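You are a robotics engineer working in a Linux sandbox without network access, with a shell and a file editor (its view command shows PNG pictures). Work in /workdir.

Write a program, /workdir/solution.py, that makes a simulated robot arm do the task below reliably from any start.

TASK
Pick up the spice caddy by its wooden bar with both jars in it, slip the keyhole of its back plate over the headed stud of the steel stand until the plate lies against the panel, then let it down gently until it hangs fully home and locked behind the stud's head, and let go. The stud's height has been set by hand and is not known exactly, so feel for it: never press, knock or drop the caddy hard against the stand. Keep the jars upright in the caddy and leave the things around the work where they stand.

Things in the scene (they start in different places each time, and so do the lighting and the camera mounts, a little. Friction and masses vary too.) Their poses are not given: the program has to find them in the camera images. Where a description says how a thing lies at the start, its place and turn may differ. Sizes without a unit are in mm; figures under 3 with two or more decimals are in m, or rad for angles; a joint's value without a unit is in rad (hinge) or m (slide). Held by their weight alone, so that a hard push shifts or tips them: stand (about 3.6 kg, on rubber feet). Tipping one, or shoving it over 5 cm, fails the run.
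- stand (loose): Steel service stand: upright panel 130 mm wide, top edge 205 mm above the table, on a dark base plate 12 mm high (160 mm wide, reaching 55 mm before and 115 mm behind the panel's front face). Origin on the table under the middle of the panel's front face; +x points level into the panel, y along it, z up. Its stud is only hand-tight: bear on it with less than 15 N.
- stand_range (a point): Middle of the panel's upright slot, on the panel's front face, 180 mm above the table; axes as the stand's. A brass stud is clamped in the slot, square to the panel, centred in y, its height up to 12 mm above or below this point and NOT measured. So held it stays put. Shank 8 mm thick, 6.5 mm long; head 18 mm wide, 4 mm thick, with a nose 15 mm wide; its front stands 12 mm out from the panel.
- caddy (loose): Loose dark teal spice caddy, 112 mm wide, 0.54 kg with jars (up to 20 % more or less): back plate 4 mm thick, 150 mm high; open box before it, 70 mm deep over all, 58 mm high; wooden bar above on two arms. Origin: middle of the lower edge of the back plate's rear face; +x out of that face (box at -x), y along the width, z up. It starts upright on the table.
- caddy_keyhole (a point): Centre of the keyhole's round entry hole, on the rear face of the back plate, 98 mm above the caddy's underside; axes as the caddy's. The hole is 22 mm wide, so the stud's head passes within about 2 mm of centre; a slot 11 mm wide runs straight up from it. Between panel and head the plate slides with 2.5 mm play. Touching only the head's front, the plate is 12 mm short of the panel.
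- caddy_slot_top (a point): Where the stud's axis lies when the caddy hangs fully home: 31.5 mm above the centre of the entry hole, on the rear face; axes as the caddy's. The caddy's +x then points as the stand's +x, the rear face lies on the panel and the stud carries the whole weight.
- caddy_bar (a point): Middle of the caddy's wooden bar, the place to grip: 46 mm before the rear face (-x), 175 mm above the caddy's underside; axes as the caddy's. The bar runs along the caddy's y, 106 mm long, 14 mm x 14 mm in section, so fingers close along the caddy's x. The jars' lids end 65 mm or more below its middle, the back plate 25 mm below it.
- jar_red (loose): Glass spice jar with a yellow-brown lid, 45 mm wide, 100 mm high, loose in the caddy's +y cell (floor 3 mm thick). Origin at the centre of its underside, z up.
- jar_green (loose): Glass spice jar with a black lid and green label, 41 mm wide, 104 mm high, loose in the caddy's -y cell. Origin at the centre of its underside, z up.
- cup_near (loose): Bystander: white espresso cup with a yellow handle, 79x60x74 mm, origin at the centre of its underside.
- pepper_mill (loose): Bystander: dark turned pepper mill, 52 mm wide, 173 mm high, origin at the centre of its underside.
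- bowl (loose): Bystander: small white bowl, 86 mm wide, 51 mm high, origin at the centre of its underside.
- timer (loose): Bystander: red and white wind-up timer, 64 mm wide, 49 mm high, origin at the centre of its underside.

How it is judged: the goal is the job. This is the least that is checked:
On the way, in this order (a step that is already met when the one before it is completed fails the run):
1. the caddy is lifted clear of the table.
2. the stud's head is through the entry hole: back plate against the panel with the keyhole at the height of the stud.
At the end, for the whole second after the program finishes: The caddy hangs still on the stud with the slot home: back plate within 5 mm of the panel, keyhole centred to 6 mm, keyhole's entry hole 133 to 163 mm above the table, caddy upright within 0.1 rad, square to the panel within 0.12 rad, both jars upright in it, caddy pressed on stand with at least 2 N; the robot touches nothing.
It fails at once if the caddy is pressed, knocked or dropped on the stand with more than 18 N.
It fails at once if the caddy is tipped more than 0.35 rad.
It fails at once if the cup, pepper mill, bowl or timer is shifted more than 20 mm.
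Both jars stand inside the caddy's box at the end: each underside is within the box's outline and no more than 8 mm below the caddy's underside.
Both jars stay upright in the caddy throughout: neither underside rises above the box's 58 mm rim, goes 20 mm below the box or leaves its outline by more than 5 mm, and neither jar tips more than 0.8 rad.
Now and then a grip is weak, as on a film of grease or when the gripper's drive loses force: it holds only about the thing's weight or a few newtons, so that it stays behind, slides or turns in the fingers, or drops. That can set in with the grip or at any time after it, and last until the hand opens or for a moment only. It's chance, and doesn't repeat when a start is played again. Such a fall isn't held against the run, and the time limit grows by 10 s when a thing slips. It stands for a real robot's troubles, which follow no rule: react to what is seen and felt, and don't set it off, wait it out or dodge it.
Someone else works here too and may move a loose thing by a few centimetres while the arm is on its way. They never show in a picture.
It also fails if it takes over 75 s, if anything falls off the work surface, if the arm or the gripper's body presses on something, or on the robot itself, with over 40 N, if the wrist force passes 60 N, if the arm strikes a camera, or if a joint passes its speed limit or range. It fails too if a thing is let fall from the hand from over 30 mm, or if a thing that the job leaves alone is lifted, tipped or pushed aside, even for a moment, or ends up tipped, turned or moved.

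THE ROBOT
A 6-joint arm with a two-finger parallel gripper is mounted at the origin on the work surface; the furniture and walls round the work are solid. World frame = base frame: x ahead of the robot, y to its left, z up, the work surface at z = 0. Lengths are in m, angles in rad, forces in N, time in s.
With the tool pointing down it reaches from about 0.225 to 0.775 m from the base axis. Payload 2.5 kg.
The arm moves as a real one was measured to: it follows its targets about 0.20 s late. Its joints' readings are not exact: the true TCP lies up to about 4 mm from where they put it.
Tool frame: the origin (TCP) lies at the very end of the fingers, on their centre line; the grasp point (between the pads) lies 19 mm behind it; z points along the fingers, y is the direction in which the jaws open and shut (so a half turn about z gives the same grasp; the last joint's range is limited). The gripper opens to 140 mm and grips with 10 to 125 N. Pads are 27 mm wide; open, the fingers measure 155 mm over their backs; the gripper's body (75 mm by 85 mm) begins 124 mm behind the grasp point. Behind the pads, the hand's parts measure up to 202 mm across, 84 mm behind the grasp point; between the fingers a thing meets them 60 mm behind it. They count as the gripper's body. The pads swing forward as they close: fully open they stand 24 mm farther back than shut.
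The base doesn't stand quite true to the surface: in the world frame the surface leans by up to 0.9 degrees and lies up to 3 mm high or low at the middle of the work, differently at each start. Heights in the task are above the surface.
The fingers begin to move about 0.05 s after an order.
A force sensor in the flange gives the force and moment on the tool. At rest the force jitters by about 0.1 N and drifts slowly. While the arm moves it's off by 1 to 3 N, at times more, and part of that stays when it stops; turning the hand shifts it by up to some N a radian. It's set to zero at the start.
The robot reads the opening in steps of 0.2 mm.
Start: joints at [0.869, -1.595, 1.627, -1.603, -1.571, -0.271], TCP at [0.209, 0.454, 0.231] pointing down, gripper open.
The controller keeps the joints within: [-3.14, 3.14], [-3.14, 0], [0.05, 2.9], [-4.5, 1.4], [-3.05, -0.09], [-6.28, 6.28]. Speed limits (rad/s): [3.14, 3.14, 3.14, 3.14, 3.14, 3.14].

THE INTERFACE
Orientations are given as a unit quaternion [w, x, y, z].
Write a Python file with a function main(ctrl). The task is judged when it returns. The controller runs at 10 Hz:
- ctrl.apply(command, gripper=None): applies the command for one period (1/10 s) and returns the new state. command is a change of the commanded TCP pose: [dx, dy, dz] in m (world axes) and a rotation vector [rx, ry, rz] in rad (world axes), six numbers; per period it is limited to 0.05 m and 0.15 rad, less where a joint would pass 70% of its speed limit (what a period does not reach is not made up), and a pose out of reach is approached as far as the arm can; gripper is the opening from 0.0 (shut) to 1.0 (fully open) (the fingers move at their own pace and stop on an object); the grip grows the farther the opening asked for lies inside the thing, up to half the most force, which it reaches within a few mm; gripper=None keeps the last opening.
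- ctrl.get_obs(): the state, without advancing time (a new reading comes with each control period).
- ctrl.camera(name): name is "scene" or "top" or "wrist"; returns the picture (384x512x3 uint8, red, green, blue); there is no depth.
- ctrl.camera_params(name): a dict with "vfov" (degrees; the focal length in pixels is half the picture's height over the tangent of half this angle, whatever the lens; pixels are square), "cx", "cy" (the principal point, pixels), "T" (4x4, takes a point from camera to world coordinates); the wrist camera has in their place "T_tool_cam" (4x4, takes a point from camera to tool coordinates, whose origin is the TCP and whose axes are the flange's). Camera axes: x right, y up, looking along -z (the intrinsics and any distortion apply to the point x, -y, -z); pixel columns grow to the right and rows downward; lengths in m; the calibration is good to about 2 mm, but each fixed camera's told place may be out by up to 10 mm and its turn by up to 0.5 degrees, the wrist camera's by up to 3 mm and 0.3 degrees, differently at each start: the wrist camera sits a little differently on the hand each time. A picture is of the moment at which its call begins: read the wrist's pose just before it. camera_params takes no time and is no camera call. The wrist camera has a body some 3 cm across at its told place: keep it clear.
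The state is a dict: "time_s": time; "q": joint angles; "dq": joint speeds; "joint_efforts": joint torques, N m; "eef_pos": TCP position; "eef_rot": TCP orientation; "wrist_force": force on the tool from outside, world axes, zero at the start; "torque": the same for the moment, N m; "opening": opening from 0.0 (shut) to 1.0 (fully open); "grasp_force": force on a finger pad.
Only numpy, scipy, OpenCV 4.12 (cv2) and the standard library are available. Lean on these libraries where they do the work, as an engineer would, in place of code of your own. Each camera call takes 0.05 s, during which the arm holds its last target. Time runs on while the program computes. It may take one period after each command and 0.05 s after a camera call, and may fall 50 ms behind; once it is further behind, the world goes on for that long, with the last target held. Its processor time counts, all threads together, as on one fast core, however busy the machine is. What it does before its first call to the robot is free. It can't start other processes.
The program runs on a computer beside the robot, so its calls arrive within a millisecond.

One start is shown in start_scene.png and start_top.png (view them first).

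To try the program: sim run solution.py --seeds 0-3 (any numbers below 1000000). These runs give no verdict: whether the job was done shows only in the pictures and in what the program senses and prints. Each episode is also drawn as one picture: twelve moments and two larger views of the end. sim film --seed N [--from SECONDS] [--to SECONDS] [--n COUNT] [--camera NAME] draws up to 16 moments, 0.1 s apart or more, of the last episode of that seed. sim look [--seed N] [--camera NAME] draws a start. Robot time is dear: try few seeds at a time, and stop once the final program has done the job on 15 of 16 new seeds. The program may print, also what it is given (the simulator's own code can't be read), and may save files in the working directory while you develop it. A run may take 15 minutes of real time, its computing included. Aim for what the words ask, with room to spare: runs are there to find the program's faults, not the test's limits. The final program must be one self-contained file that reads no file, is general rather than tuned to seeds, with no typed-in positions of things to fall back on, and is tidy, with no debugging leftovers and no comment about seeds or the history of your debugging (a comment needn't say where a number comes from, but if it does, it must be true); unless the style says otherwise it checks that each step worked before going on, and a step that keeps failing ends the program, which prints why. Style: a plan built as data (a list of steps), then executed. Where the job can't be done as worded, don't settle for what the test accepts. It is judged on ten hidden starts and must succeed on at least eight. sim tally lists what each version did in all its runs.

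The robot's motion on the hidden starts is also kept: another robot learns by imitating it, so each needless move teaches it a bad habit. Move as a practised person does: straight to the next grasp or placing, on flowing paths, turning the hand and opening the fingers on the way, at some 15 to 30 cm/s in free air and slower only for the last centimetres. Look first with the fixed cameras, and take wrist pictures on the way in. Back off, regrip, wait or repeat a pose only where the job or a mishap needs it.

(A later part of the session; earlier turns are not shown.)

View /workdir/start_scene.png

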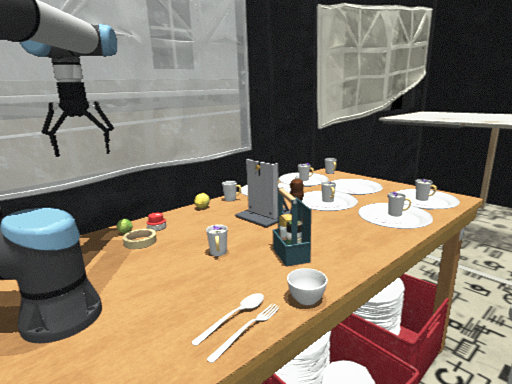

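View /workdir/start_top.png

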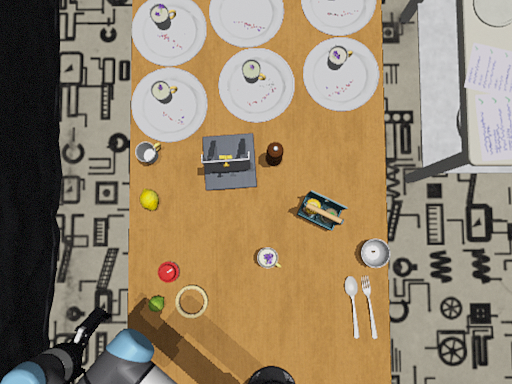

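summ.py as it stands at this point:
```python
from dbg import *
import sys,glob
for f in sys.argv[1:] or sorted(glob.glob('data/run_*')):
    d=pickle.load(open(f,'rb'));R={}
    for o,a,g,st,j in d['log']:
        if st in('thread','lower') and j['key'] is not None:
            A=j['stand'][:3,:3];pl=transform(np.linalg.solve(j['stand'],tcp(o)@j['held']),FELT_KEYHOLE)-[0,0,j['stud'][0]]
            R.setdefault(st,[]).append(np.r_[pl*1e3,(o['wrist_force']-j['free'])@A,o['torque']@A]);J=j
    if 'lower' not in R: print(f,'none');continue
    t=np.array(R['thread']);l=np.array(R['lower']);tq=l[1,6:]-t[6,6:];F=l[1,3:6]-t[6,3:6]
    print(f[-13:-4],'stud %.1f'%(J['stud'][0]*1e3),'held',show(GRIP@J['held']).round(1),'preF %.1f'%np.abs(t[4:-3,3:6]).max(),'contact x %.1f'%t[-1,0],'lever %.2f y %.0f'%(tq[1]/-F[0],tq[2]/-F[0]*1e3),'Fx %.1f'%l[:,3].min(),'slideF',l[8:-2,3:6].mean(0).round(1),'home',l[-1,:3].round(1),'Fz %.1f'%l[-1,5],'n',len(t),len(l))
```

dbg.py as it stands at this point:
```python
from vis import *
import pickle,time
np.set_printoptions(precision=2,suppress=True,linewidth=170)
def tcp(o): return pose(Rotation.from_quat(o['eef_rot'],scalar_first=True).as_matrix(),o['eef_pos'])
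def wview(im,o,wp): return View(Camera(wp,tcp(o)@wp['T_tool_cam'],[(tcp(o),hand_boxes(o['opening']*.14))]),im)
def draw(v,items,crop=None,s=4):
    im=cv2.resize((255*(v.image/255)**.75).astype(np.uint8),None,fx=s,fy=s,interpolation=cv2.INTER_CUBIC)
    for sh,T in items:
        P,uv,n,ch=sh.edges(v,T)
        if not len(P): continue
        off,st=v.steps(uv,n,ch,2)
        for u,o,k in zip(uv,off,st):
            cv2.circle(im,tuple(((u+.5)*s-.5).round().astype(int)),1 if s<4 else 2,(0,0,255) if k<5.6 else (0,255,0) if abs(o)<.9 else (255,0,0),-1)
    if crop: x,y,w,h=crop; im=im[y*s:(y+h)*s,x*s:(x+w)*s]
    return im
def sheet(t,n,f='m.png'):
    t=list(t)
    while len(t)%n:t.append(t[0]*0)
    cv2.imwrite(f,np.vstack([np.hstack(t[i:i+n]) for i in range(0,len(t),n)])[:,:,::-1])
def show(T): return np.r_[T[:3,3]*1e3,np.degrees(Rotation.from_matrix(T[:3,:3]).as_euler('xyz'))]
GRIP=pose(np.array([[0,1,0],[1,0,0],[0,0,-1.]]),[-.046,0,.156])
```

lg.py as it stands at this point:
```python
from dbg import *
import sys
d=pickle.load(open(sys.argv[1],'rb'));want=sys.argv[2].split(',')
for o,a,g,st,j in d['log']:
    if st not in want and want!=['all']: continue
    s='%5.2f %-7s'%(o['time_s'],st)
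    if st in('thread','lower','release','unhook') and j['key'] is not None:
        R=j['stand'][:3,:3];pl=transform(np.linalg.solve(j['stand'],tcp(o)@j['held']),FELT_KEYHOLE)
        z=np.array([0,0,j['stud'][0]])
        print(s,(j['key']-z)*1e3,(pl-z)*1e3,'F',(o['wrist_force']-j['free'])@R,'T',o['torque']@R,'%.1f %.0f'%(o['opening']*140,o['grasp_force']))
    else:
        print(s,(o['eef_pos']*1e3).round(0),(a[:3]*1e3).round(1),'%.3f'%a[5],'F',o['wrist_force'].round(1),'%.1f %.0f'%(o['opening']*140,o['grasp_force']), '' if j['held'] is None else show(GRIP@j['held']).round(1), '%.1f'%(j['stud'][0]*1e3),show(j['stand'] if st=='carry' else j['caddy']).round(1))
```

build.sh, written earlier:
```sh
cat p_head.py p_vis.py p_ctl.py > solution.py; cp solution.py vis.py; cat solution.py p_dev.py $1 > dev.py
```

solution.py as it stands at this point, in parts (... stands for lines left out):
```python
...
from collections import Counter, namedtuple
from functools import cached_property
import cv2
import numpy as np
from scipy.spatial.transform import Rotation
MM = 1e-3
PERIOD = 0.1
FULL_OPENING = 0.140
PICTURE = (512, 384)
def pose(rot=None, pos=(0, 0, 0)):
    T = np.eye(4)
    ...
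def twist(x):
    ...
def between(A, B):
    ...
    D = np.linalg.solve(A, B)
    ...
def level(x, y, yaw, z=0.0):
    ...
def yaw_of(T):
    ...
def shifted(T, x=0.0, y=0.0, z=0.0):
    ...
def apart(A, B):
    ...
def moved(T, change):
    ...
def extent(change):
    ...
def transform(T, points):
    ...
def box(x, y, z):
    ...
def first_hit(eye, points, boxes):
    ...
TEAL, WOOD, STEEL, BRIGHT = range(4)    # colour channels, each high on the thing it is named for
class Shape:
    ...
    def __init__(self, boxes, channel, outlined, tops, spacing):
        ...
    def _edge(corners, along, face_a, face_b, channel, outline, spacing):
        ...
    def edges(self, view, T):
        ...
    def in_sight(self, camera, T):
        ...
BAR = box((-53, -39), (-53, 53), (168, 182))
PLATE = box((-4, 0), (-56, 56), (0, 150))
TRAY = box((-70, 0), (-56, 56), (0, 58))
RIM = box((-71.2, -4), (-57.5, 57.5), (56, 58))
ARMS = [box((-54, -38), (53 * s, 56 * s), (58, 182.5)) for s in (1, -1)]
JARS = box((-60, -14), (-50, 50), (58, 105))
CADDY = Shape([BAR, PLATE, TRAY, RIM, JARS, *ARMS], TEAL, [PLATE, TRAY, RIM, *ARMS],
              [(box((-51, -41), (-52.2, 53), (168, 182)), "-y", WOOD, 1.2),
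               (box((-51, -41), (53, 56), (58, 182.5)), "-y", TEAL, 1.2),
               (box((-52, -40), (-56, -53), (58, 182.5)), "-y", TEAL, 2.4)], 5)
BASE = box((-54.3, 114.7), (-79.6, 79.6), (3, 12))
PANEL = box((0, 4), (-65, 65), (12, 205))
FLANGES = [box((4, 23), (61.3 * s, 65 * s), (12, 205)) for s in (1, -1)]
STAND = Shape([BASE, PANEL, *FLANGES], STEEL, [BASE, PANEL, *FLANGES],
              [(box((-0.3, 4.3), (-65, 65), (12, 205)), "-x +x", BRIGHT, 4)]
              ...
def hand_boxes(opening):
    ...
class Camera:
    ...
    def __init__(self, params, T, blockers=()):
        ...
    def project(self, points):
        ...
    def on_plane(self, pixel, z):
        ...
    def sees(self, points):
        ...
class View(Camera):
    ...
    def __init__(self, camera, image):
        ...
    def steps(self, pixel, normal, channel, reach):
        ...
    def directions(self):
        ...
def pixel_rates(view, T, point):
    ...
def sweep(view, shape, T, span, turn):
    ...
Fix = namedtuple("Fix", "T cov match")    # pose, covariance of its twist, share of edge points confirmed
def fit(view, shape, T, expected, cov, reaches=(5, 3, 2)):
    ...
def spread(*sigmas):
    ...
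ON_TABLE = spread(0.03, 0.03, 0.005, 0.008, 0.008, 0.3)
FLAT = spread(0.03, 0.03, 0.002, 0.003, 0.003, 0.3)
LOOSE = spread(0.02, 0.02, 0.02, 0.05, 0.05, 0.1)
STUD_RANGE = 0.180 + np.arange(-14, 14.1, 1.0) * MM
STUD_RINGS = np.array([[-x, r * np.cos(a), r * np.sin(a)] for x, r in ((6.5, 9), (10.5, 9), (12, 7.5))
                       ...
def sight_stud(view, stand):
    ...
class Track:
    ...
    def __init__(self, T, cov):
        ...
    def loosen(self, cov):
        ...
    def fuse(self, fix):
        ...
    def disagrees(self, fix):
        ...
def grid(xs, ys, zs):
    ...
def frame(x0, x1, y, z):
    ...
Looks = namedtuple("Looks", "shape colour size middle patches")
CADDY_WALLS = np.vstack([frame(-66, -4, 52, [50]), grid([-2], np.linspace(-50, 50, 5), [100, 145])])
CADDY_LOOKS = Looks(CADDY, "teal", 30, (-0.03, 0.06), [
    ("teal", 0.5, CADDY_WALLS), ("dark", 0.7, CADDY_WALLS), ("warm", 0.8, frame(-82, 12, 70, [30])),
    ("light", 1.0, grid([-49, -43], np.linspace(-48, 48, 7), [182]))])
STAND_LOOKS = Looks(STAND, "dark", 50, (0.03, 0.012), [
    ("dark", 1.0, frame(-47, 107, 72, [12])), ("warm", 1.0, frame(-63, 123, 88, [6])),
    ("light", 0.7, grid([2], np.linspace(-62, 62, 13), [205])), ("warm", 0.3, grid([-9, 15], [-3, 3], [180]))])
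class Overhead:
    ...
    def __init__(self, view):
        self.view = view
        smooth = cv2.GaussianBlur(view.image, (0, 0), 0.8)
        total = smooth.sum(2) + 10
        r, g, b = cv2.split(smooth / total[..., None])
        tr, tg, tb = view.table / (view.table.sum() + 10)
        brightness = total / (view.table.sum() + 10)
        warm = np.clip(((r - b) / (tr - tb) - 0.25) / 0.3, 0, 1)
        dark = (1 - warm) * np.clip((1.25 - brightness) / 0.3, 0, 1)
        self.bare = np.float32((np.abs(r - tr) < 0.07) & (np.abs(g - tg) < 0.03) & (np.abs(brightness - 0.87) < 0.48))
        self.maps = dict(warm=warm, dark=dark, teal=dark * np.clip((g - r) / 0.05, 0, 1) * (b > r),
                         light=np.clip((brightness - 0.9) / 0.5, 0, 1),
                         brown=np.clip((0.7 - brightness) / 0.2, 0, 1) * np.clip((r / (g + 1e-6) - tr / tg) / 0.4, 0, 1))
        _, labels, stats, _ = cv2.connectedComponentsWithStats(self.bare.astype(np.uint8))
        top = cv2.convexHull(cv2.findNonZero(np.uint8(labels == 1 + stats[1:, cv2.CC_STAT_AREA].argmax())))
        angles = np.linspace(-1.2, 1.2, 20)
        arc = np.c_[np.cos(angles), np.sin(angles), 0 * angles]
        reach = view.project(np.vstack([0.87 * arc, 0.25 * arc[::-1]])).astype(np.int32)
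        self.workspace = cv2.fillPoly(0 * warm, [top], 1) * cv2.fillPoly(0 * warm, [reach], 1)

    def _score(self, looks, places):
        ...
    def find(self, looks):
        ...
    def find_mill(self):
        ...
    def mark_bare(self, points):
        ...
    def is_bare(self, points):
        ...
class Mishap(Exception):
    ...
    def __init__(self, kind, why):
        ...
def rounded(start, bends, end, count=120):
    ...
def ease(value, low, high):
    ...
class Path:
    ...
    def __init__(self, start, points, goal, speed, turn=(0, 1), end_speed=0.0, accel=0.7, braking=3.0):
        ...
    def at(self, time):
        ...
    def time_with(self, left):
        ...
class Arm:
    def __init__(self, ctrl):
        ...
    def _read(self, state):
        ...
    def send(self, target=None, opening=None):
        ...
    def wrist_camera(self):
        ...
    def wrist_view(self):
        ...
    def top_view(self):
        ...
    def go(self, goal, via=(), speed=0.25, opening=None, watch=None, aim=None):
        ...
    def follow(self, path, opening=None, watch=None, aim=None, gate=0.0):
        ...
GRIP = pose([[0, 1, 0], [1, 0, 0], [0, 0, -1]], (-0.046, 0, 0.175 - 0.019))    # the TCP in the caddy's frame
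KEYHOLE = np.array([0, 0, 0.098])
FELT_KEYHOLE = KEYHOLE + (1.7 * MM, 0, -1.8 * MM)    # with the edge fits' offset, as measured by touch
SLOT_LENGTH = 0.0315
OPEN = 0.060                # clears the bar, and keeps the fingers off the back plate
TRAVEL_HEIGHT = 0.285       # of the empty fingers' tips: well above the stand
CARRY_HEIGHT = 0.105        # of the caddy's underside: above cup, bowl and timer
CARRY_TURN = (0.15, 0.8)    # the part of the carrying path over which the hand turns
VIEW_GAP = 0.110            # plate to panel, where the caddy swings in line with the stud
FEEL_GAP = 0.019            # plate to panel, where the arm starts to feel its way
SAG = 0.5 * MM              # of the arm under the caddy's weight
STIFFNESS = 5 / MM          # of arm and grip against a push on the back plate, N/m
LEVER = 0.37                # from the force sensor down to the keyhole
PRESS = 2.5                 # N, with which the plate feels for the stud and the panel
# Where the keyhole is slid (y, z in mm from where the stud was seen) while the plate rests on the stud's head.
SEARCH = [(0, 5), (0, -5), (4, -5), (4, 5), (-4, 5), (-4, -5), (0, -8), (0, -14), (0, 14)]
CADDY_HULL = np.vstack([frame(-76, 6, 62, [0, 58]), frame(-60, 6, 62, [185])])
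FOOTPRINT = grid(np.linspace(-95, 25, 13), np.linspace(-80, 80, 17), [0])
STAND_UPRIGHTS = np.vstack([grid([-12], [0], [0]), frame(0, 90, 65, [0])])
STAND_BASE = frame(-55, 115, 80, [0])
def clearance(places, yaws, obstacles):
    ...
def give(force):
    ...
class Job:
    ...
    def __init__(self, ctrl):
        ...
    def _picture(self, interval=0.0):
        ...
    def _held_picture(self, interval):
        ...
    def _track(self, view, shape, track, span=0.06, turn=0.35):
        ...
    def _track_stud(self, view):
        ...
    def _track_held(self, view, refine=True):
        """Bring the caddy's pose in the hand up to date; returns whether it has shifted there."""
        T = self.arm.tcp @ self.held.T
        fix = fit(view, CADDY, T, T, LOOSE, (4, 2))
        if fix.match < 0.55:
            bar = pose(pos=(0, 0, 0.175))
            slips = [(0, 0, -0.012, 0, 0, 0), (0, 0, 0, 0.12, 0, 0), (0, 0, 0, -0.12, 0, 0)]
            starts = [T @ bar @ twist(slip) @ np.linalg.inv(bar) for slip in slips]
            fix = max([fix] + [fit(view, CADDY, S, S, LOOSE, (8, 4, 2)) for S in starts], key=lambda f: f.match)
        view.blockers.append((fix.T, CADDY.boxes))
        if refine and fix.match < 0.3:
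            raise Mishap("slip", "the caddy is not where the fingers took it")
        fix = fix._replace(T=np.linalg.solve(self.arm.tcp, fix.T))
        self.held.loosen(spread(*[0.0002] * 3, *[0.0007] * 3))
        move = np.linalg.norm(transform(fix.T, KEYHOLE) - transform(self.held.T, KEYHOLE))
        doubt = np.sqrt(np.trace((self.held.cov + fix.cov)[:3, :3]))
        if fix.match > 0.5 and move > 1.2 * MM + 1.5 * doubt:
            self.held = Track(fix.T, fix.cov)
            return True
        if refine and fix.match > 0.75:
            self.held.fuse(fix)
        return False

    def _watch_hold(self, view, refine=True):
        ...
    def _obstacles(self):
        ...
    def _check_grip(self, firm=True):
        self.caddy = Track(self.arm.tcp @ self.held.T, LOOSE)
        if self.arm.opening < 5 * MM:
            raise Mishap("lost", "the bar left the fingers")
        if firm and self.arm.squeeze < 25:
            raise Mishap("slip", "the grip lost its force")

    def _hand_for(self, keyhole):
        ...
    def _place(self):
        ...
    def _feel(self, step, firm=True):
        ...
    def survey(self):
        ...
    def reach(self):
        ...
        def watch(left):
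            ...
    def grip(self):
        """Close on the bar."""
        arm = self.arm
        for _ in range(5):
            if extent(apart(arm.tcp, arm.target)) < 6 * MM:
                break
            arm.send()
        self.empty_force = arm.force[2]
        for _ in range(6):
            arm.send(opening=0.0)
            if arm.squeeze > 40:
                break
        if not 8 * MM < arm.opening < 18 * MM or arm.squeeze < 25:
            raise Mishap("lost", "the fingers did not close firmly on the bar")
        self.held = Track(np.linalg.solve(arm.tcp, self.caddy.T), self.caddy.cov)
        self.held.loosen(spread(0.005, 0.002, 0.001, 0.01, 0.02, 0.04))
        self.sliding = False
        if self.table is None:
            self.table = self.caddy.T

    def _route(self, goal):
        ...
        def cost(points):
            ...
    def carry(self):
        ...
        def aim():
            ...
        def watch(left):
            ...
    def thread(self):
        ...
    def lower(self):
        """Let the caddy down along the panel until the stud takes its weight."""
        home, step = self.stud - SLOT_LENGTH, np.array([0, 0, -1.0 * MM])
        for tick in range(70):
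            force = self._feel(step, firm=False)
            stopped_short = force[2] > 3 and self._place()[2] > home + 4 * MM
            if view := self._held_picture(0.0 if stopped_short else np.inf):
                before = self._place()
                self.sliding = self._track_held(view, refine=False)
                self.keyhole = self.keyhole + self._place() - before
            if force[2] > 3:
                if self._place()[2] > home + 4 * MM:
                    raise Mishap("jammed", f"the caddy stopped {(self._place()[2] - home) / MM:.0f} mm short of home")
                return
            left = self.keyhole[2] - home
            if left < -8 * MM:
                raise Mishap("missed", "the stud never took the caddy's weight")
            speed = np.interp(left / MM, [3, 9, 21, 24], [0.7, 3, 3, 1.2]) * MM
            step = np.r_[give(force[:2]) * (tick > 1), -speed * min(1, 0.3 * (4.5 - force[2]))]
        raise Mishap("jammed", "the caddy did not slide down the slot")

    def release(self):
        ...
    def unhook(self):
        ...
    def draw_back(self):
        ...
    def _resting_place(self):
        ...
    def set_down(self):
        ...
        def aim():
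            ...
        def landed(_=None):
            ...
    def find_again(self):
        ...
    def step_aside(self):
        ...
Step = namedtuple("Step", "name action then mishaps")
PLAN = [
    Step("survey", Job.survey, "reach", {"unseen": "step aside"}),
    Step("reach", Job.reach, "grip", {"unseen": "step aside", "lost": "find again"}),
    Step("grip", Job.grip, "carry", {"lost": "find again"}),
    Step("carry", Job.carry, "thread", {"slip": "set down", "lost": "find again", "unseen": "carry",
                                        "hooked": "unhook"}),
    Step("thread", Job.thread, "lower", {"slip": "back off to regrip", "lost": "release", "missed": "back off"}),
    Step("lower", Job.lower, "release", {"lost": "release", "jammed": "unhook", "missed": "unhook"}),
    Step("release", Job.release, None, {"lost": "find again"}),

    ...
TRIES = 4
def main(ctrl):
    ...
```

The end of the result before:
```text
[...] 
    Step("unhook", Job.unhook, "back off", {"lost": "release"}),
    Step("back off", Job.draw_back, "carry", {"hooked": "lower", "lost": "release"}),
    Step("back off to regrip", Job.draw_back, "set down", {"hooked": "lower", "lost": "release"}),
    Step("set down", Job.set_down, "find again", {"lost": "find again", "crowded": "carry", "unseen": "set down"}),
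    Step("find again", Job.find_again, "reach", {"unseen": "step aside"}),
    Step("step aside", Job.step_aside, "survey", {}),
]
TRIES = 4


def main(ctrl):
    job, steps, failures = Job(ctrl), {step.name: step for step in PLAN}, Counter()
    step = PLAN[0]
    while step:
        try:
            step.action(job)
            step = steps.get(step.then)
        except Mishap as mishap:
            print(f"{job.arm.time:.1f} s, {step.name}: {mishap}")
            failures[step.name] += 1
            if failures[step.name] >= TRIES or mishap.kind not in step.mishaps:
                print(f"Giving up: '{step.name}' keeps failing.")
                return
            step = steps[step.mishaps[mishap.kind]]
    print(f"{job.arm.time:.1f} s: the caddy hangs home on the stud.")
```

```bash
cd /workdir; python3 - <<'E'
def sub(s,a,b):
    assert s.count(a)>=1,a
    return s.replace(a,b)
s=open('p_vis.py').read()
s=sub(s,"brown=np.clip((0.7 - brightness) / 0.2, 0, 1) * np.clip((r / (g + 1e-6) - tr / tg) / 0.4, 0, 1))","brown=np.clip((0.7 - brightness) / 0.2, 0, 1) * redder)")
s=sub(s,"        self.bare = np.float32","        redder = np.clip((r / (g + 1e-6) - tr / tg) / 0.4, 0, 1)\n        self.bare = np.float32")
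open('p_vis.py','w').write(s)
s=open('p_job.py').read()
s=sub(s,"slips = [(0, 0, -0.012, 0, 0, 0), (0","slips = [(0, 0, -0.012, 0, 0, 0), (0, 0, -0.026, 0, 0, 0), (0")
s=sub(s,"                if self._place()[2] > home + 4 * MM:\n","                if self._place()[2] > home + 4 * MM and self.arm.squeeze >= FIRM:\n")
s=s.replace("squeeze < 25","squeeze < FIRM")
s=sub(s,"PRESS = 2.5 ","FIRM = 25                   # N on a pad, below which the grip counts as weak\nPRESS = 2.5 ")
open('p_job.py','w').write(s)
E
sh build.sh; awk 'length>120' solution.py; mv data/run_* old/; sim run dev.py --seeds 20-27 | grep -v drawn; python3 summ.py
```

```text
seed 20: ran (14.9 s, 0.05 s of it while the program computed)
  peaks (forces smoothed over 0.04 s; joint_speed as a share of its limit): {'wrist_N': 7.21, 'joint_speed': 0.47}; upsets: ['stand was moved 26 mm at 6.4 s']
  printed:
    13.6 s: the caddy hangs home on the stud.
    data/run_218711581.pkl
seed 21: ran (15.5 s)
  peaks (forces smoothed over 0.04 s; joint_speed as a share of its limit): {'wrist_N': 6.86, 'joint_speed': 0.26}
  printed:
    14.2 s: the caddy hangs home on the stud.
    data/run_218712898.pkl
seed 22: ran (14.65 s)
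  peaks (forces smoothed over 0.04 s; joint_speed as a share of its limit): {'wrist_N': 8.37, 'joint_speed': 0.46}
  printed:
    13.3 s: the caddy hangs home on the stud.
    data/run_218722566.pkl
seed 23: ran (15.5 s)
  peaks (forces smoothed over 0.04 s; joint_speed as a share of its limit): {'wrist_N': 7.19, 'joint_speed': 0.24}; upsets: ['stand was moved 27 mm at 7.2 s']
  printed:
    14.2 s: the caddy hangs home on the stud.
    data/run_218719913.pkl
seed 24: ran (15.05 s)
  peaks (forces smoothed over 0.04 s; joint_speed as a share of its limit): {'wrist_N': 6.73, 'joint_speed': 0.43}; upsets: ['stand was moved 35 mm at 6.8 s']
  printed:
    13.7 s: the caddy hangs home on the stud.
    data/run_218819354.pkl
seed 25: ran (15.0 s, 0.05 s of it while the program computed)
  peaks (forces smoothed over 0.04 s; joint_speed as a share of its limit): {'wrist_N': 6.0, 'joint_speed': 0.41}
  printed:
    13.7 s: the caddy hangs home on the stud.
    data/run_218813661.pkl
seed 26: ran (15.75 s)
  peaks (forces smoothed over 0.04 s; joint_speed as a share of its limit): {'wrist_N': 7.27, 'joint_speed': 0.25}
  printed:
    14.4 s: the caddy hangs home on the stud.
    data/run_218840045.pkl
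seed 27: ran (14.65 s)
  peaks (forces smoothed over 0.04 s; joint_speed as a share of its limit): {'wrist_N': 7.2, 'joint_speed': 0.38}; upsets: ['stand was moved 32 mm at 6.0 s']
  printed:
    13.3 s: the caddy hangs home on the stud.
    data/run_218816750.pkl
8 run
218711581 stud 168.6 held [-0.5 -0.  -0.4 -0.   0.  -0.1] preF 0.5 contact x 0.4 lever 0.36 y -54 Fx -4.2 slideF [-0.  -0.1  0.4] home [  0.1   0.2 -31.1] Fz 4.4 n 27 21
218712898 stud 171.9 held [-0.2 -0.  -0.4  0.1  0.1 -0.2] preF 0.6 contact x 0.9 lever 0.33 y -44 Fx -4.2 slideF [0.1 0.1 0.4] home [  0.6   0.  -31.5] Fz 6.4 n 28 22
218719913 stud 184.3 held [-0.1 -0.1 -0.2 -0.   0.  -0.2] preF 0.5 contact x 0.9 lever 0.38 y -42 Fx -4.2 slideF [-0.2 -0.   0.2] home [  0.3  -0.1 -31.1] Fz 3.7 n 28 21
218722566 stud 170.4 held [-0.3 -0.3 -1.  -0.   0.2 -0.1] preF 0.7 contact x 0.8 lever 0.42 y -58 Fx -4.6 slideF [ 0.2 -0.1  0.2] home [  0.3   0.1 -31.8] Fz 3.7 n 28 22
218813661 stud 186.1 held [-1.7 -0.2 -0.2  0.  -0.2 -0.2] preF 0.5 contact x 0.4 lever 0.34 y -48 Fx -4.0 slideF [-0.3  0.   0.2] home [  0.1  -0.  -30.9] Fz 4.7 n 27 21
218816750 stud 174.1 held [ 0.6  0.1 -0.6  0.1  0.4 -0.2] preF 0.6 contact x 0.7 lever 0.34 y -39 Fx -5.0 slideF [-0.1  0.1  0.1] home [  0.1   0.2 -31.2] Fz 3.1 n 28 21
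218819354 stud 175.7 held [-1.8  0.  -0.5  0.1 -0.2 -0.1] preF 0.6 contact x 0.6 lever 0.35 y -44 Fx -4.9 slideF [ 0.1 -0.   0.2] home [  0.3   0.1 -30.8] Fz 7.3 n 27 21
218840045 stud 187.7 held [-1.3 -0.6  0.  -0.   0.1 -0.4] preF 0.6 contact x 0.3 lever 0.45 y -62 Fx -3.9 slideF [0.3 0.1 0.2] home [ -0.2  -0.  -30.4] Fz 3.6 n 28 20
```

```bash
cd /workdir; cat > t9.py <<'E'
from dbg import *
import glob
t=[]
for f in sorted(glob.glob('data/run_*')):
    d=pickle.load(open(f,'rb'));j=d['log'][-1][4];n,o,im,st=d['shots'][-1];v=wview(im,o,d['wp'])
    hung=j['stand']@pose(pos=(0,0,j['stud'][0]-SLOT_LENGTH)-FELT_KEYHOLE);fx=fit(v,CADDY,hung,hung,LOOSE)
    g=[(o['time_s'],transform(np.linalg.solve(j['stand'],tcp(o)@jj['held']),FELT_KEYHOLE)*1e3,jj['stand'][:2,3]) for o,a,_,st,jj in d['log'] if st=='carry']
    k=[i for i in range(1,len(g)) if np.linalg.norm(g[i][2]-g[i-1][2])>.018]
    print(f[-13:-4],'hung %.2f'%fx.match,(between(hung,fx.T)*1e3).round(1),[(round(g[i][0],2),g[i][1].round(),((g[i][2]-g[i-1][2])*1e3).round()) for i in k])
    t.append(draw(v,[],(190,100,190,190),2))
sheet(t,4)
E
python3 t9.py; python3 lg.py data/run_218819354.pkl carry | tail -22 | cut -c1-90
```

View /workdir/m.png

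```text
218711581 hung 0.84 [  1.5  -0.2   0.    0.7 -25.4  -1.9] [(6.65, array([-30., -15., 183.]), array([-22.,  16.]))]
218712898 hung 0.98 [  1.6   0.2   0.2  -1.4 -24.3  -1.5] []
218719913 hung 0.90 [  1.6   0.3  -0.4   1.1 -25.    0.2] [(7.45, array([-55., -20., 195.]), array([22., 17.]))]
218722566 hung 0.96 [  1.7   0.2  -0.6  -1.6 -25.2  -5.6] []
218813661 hung 0.90 [  1.3   0.6   0.8   2.8 -27.2  -8.7] []
218816750 hung 0.99 [  1.5   0.2   0.3  -2.3 -25.   -0.1] [(6.3, array([-29., -14., 188.]), array([-28.,  18.]))]
218819354 hung 0.79 [  1.    0.1   0.3  -4.1 -20.    4.2] [(6.95, array([-11.,  14., 187.]), array([-32., -15.]))]
218840045 hung 0.93 [  0.8  -0.2   1.3  -1.7 -24.9  -5.4] []
 4.80 carry   [549. 105. 261.] [ -7.7 -23.2   0. ] 0.054 F [-0.5  1.9 -5.1] 11.5 61 [-1.7 
 4.90 carry   [539.  85. 261.] [ -5.7 -24.3   0. ] 0.063 F [-0.8  1.  -6.6] 11.5 61 [-1.7 
 5.05 carry   [529.  55. 261.] [ -5.2 -24.4  -0. ] 0.068 F [-0.2  1.4 -4.6] 11.5 61 [-1.7 
 5.15 carry   [524.  35. 261.] [ -7.9 -36.6  -0. ] 0.106 F [-0.  2. -5.] 11.5 61 [-1.7  0.
 5.25 carry   [518.   8. 261.] [ -5.3 -24.4  -0. ] 0.069 F [-0.5  0.8 -5.3] 11.5 61 [-1.7 
 5.35 carry   [513. -19. 261.] [ -5.3 -24.4  -0. ] 0.066 F [ 1.   0.  -5.7] 11.5 61 [-1.7 
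 5.50 carry   [505. -53. 261.] [ -5.3 -24.4   0. ] 0.060 F [-0.5  0.9 -5.6] 11.5 61 [-1.7 
 5.60 carry   [500. -74. 261.] [ -8.1 -36.6   0. ] 0.071 F [ 0.6  1.3 -5.5] 11.5 61 [-1.7 
 5.75 carry   [ 492. -111.  261.] [ -1.3 -30.6   0.3] 0.036 F [-0.9 -0.6 -4.8] 11.5 61 [-1
 5.90 carry   [ 488. -145.  261.] [ -4.5 -36.4  -2.5] 0.021 F [-0.2  1.8 -4.6] 11.5 61 [-1
 6.05 carry   [ 485. -179.  259.] [  0.7 -24.9  -2.1] 0.001 F [-0.2 -0.  -5.1] 11.5 61 [-1
 6.20 carry   [ 484. -207.  257.] [  9.3 -14.2  -4.1] 0.000 F [-1.5 -1.7 -5.1] 11.5 61 [-1
 6.35 carry   [ 490. -225.  254.] [17.2 -6.2 -3.1] 0.000 F [-1.6 -1.7 -5.2] 11.5 61 [-1.6 
 6.50 carry   [ 503. -235.  251.] [15.7 -0.5 -2. ] 0.001 F [-1.3 -1.5 -5.1] 11.5 61 [-1.6 
 6.65 carry   [ 518. -239.  248.] [12.5  0.1 -2.1] 0.001 F [ 0.1 -1.1 -5. ] 11.5 61 [-1.6 
 6.80 carry   [ 532. -240.  246.] [ 9.6  0.1 -3.2] 0.001 F [-0.8 -1.1 -5.3] 11.5 61 [-1.6 
 6.95 carry   [ 541. -240.  243.] [-19.3  -8.6  -0.8] 0.000 F [-2.1 -0.3 -4.6] 11.5 61 [-1
 7.10 carry   [ 533. -246.  241.] [-7.7 -3.5  0.1] -0.000 F [ 0.2 -0.7 -5. ] 11.5 61 [-2.1
 7.25 carry   [ 524. -250.  241.] [ 4.2 -1.4 -3.9] -0.000 F [-1.1 -1.4 -4.7] 11.5 61 [-1.9
 7.40 carry   [ 524. -253.  238.] [ 4.6 -0.5 -3.5] 0.000 F [-0.4 -1.2 -5. ] 11.5 61 [-1.8 
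 7.55 carry   [ 527. -254.  235.] [ 2.6 -0.5 -2.3] 0.000 F [-0.1 -1.3 -4.8] 11.5 61 [-1.8 
 7.70 carry   [ 530. -254.  232.] [ 0.6  0.1 -0.4] 0.000 F [-0.1 -1.4 -5. ] 11.5 61 [-1.8
```

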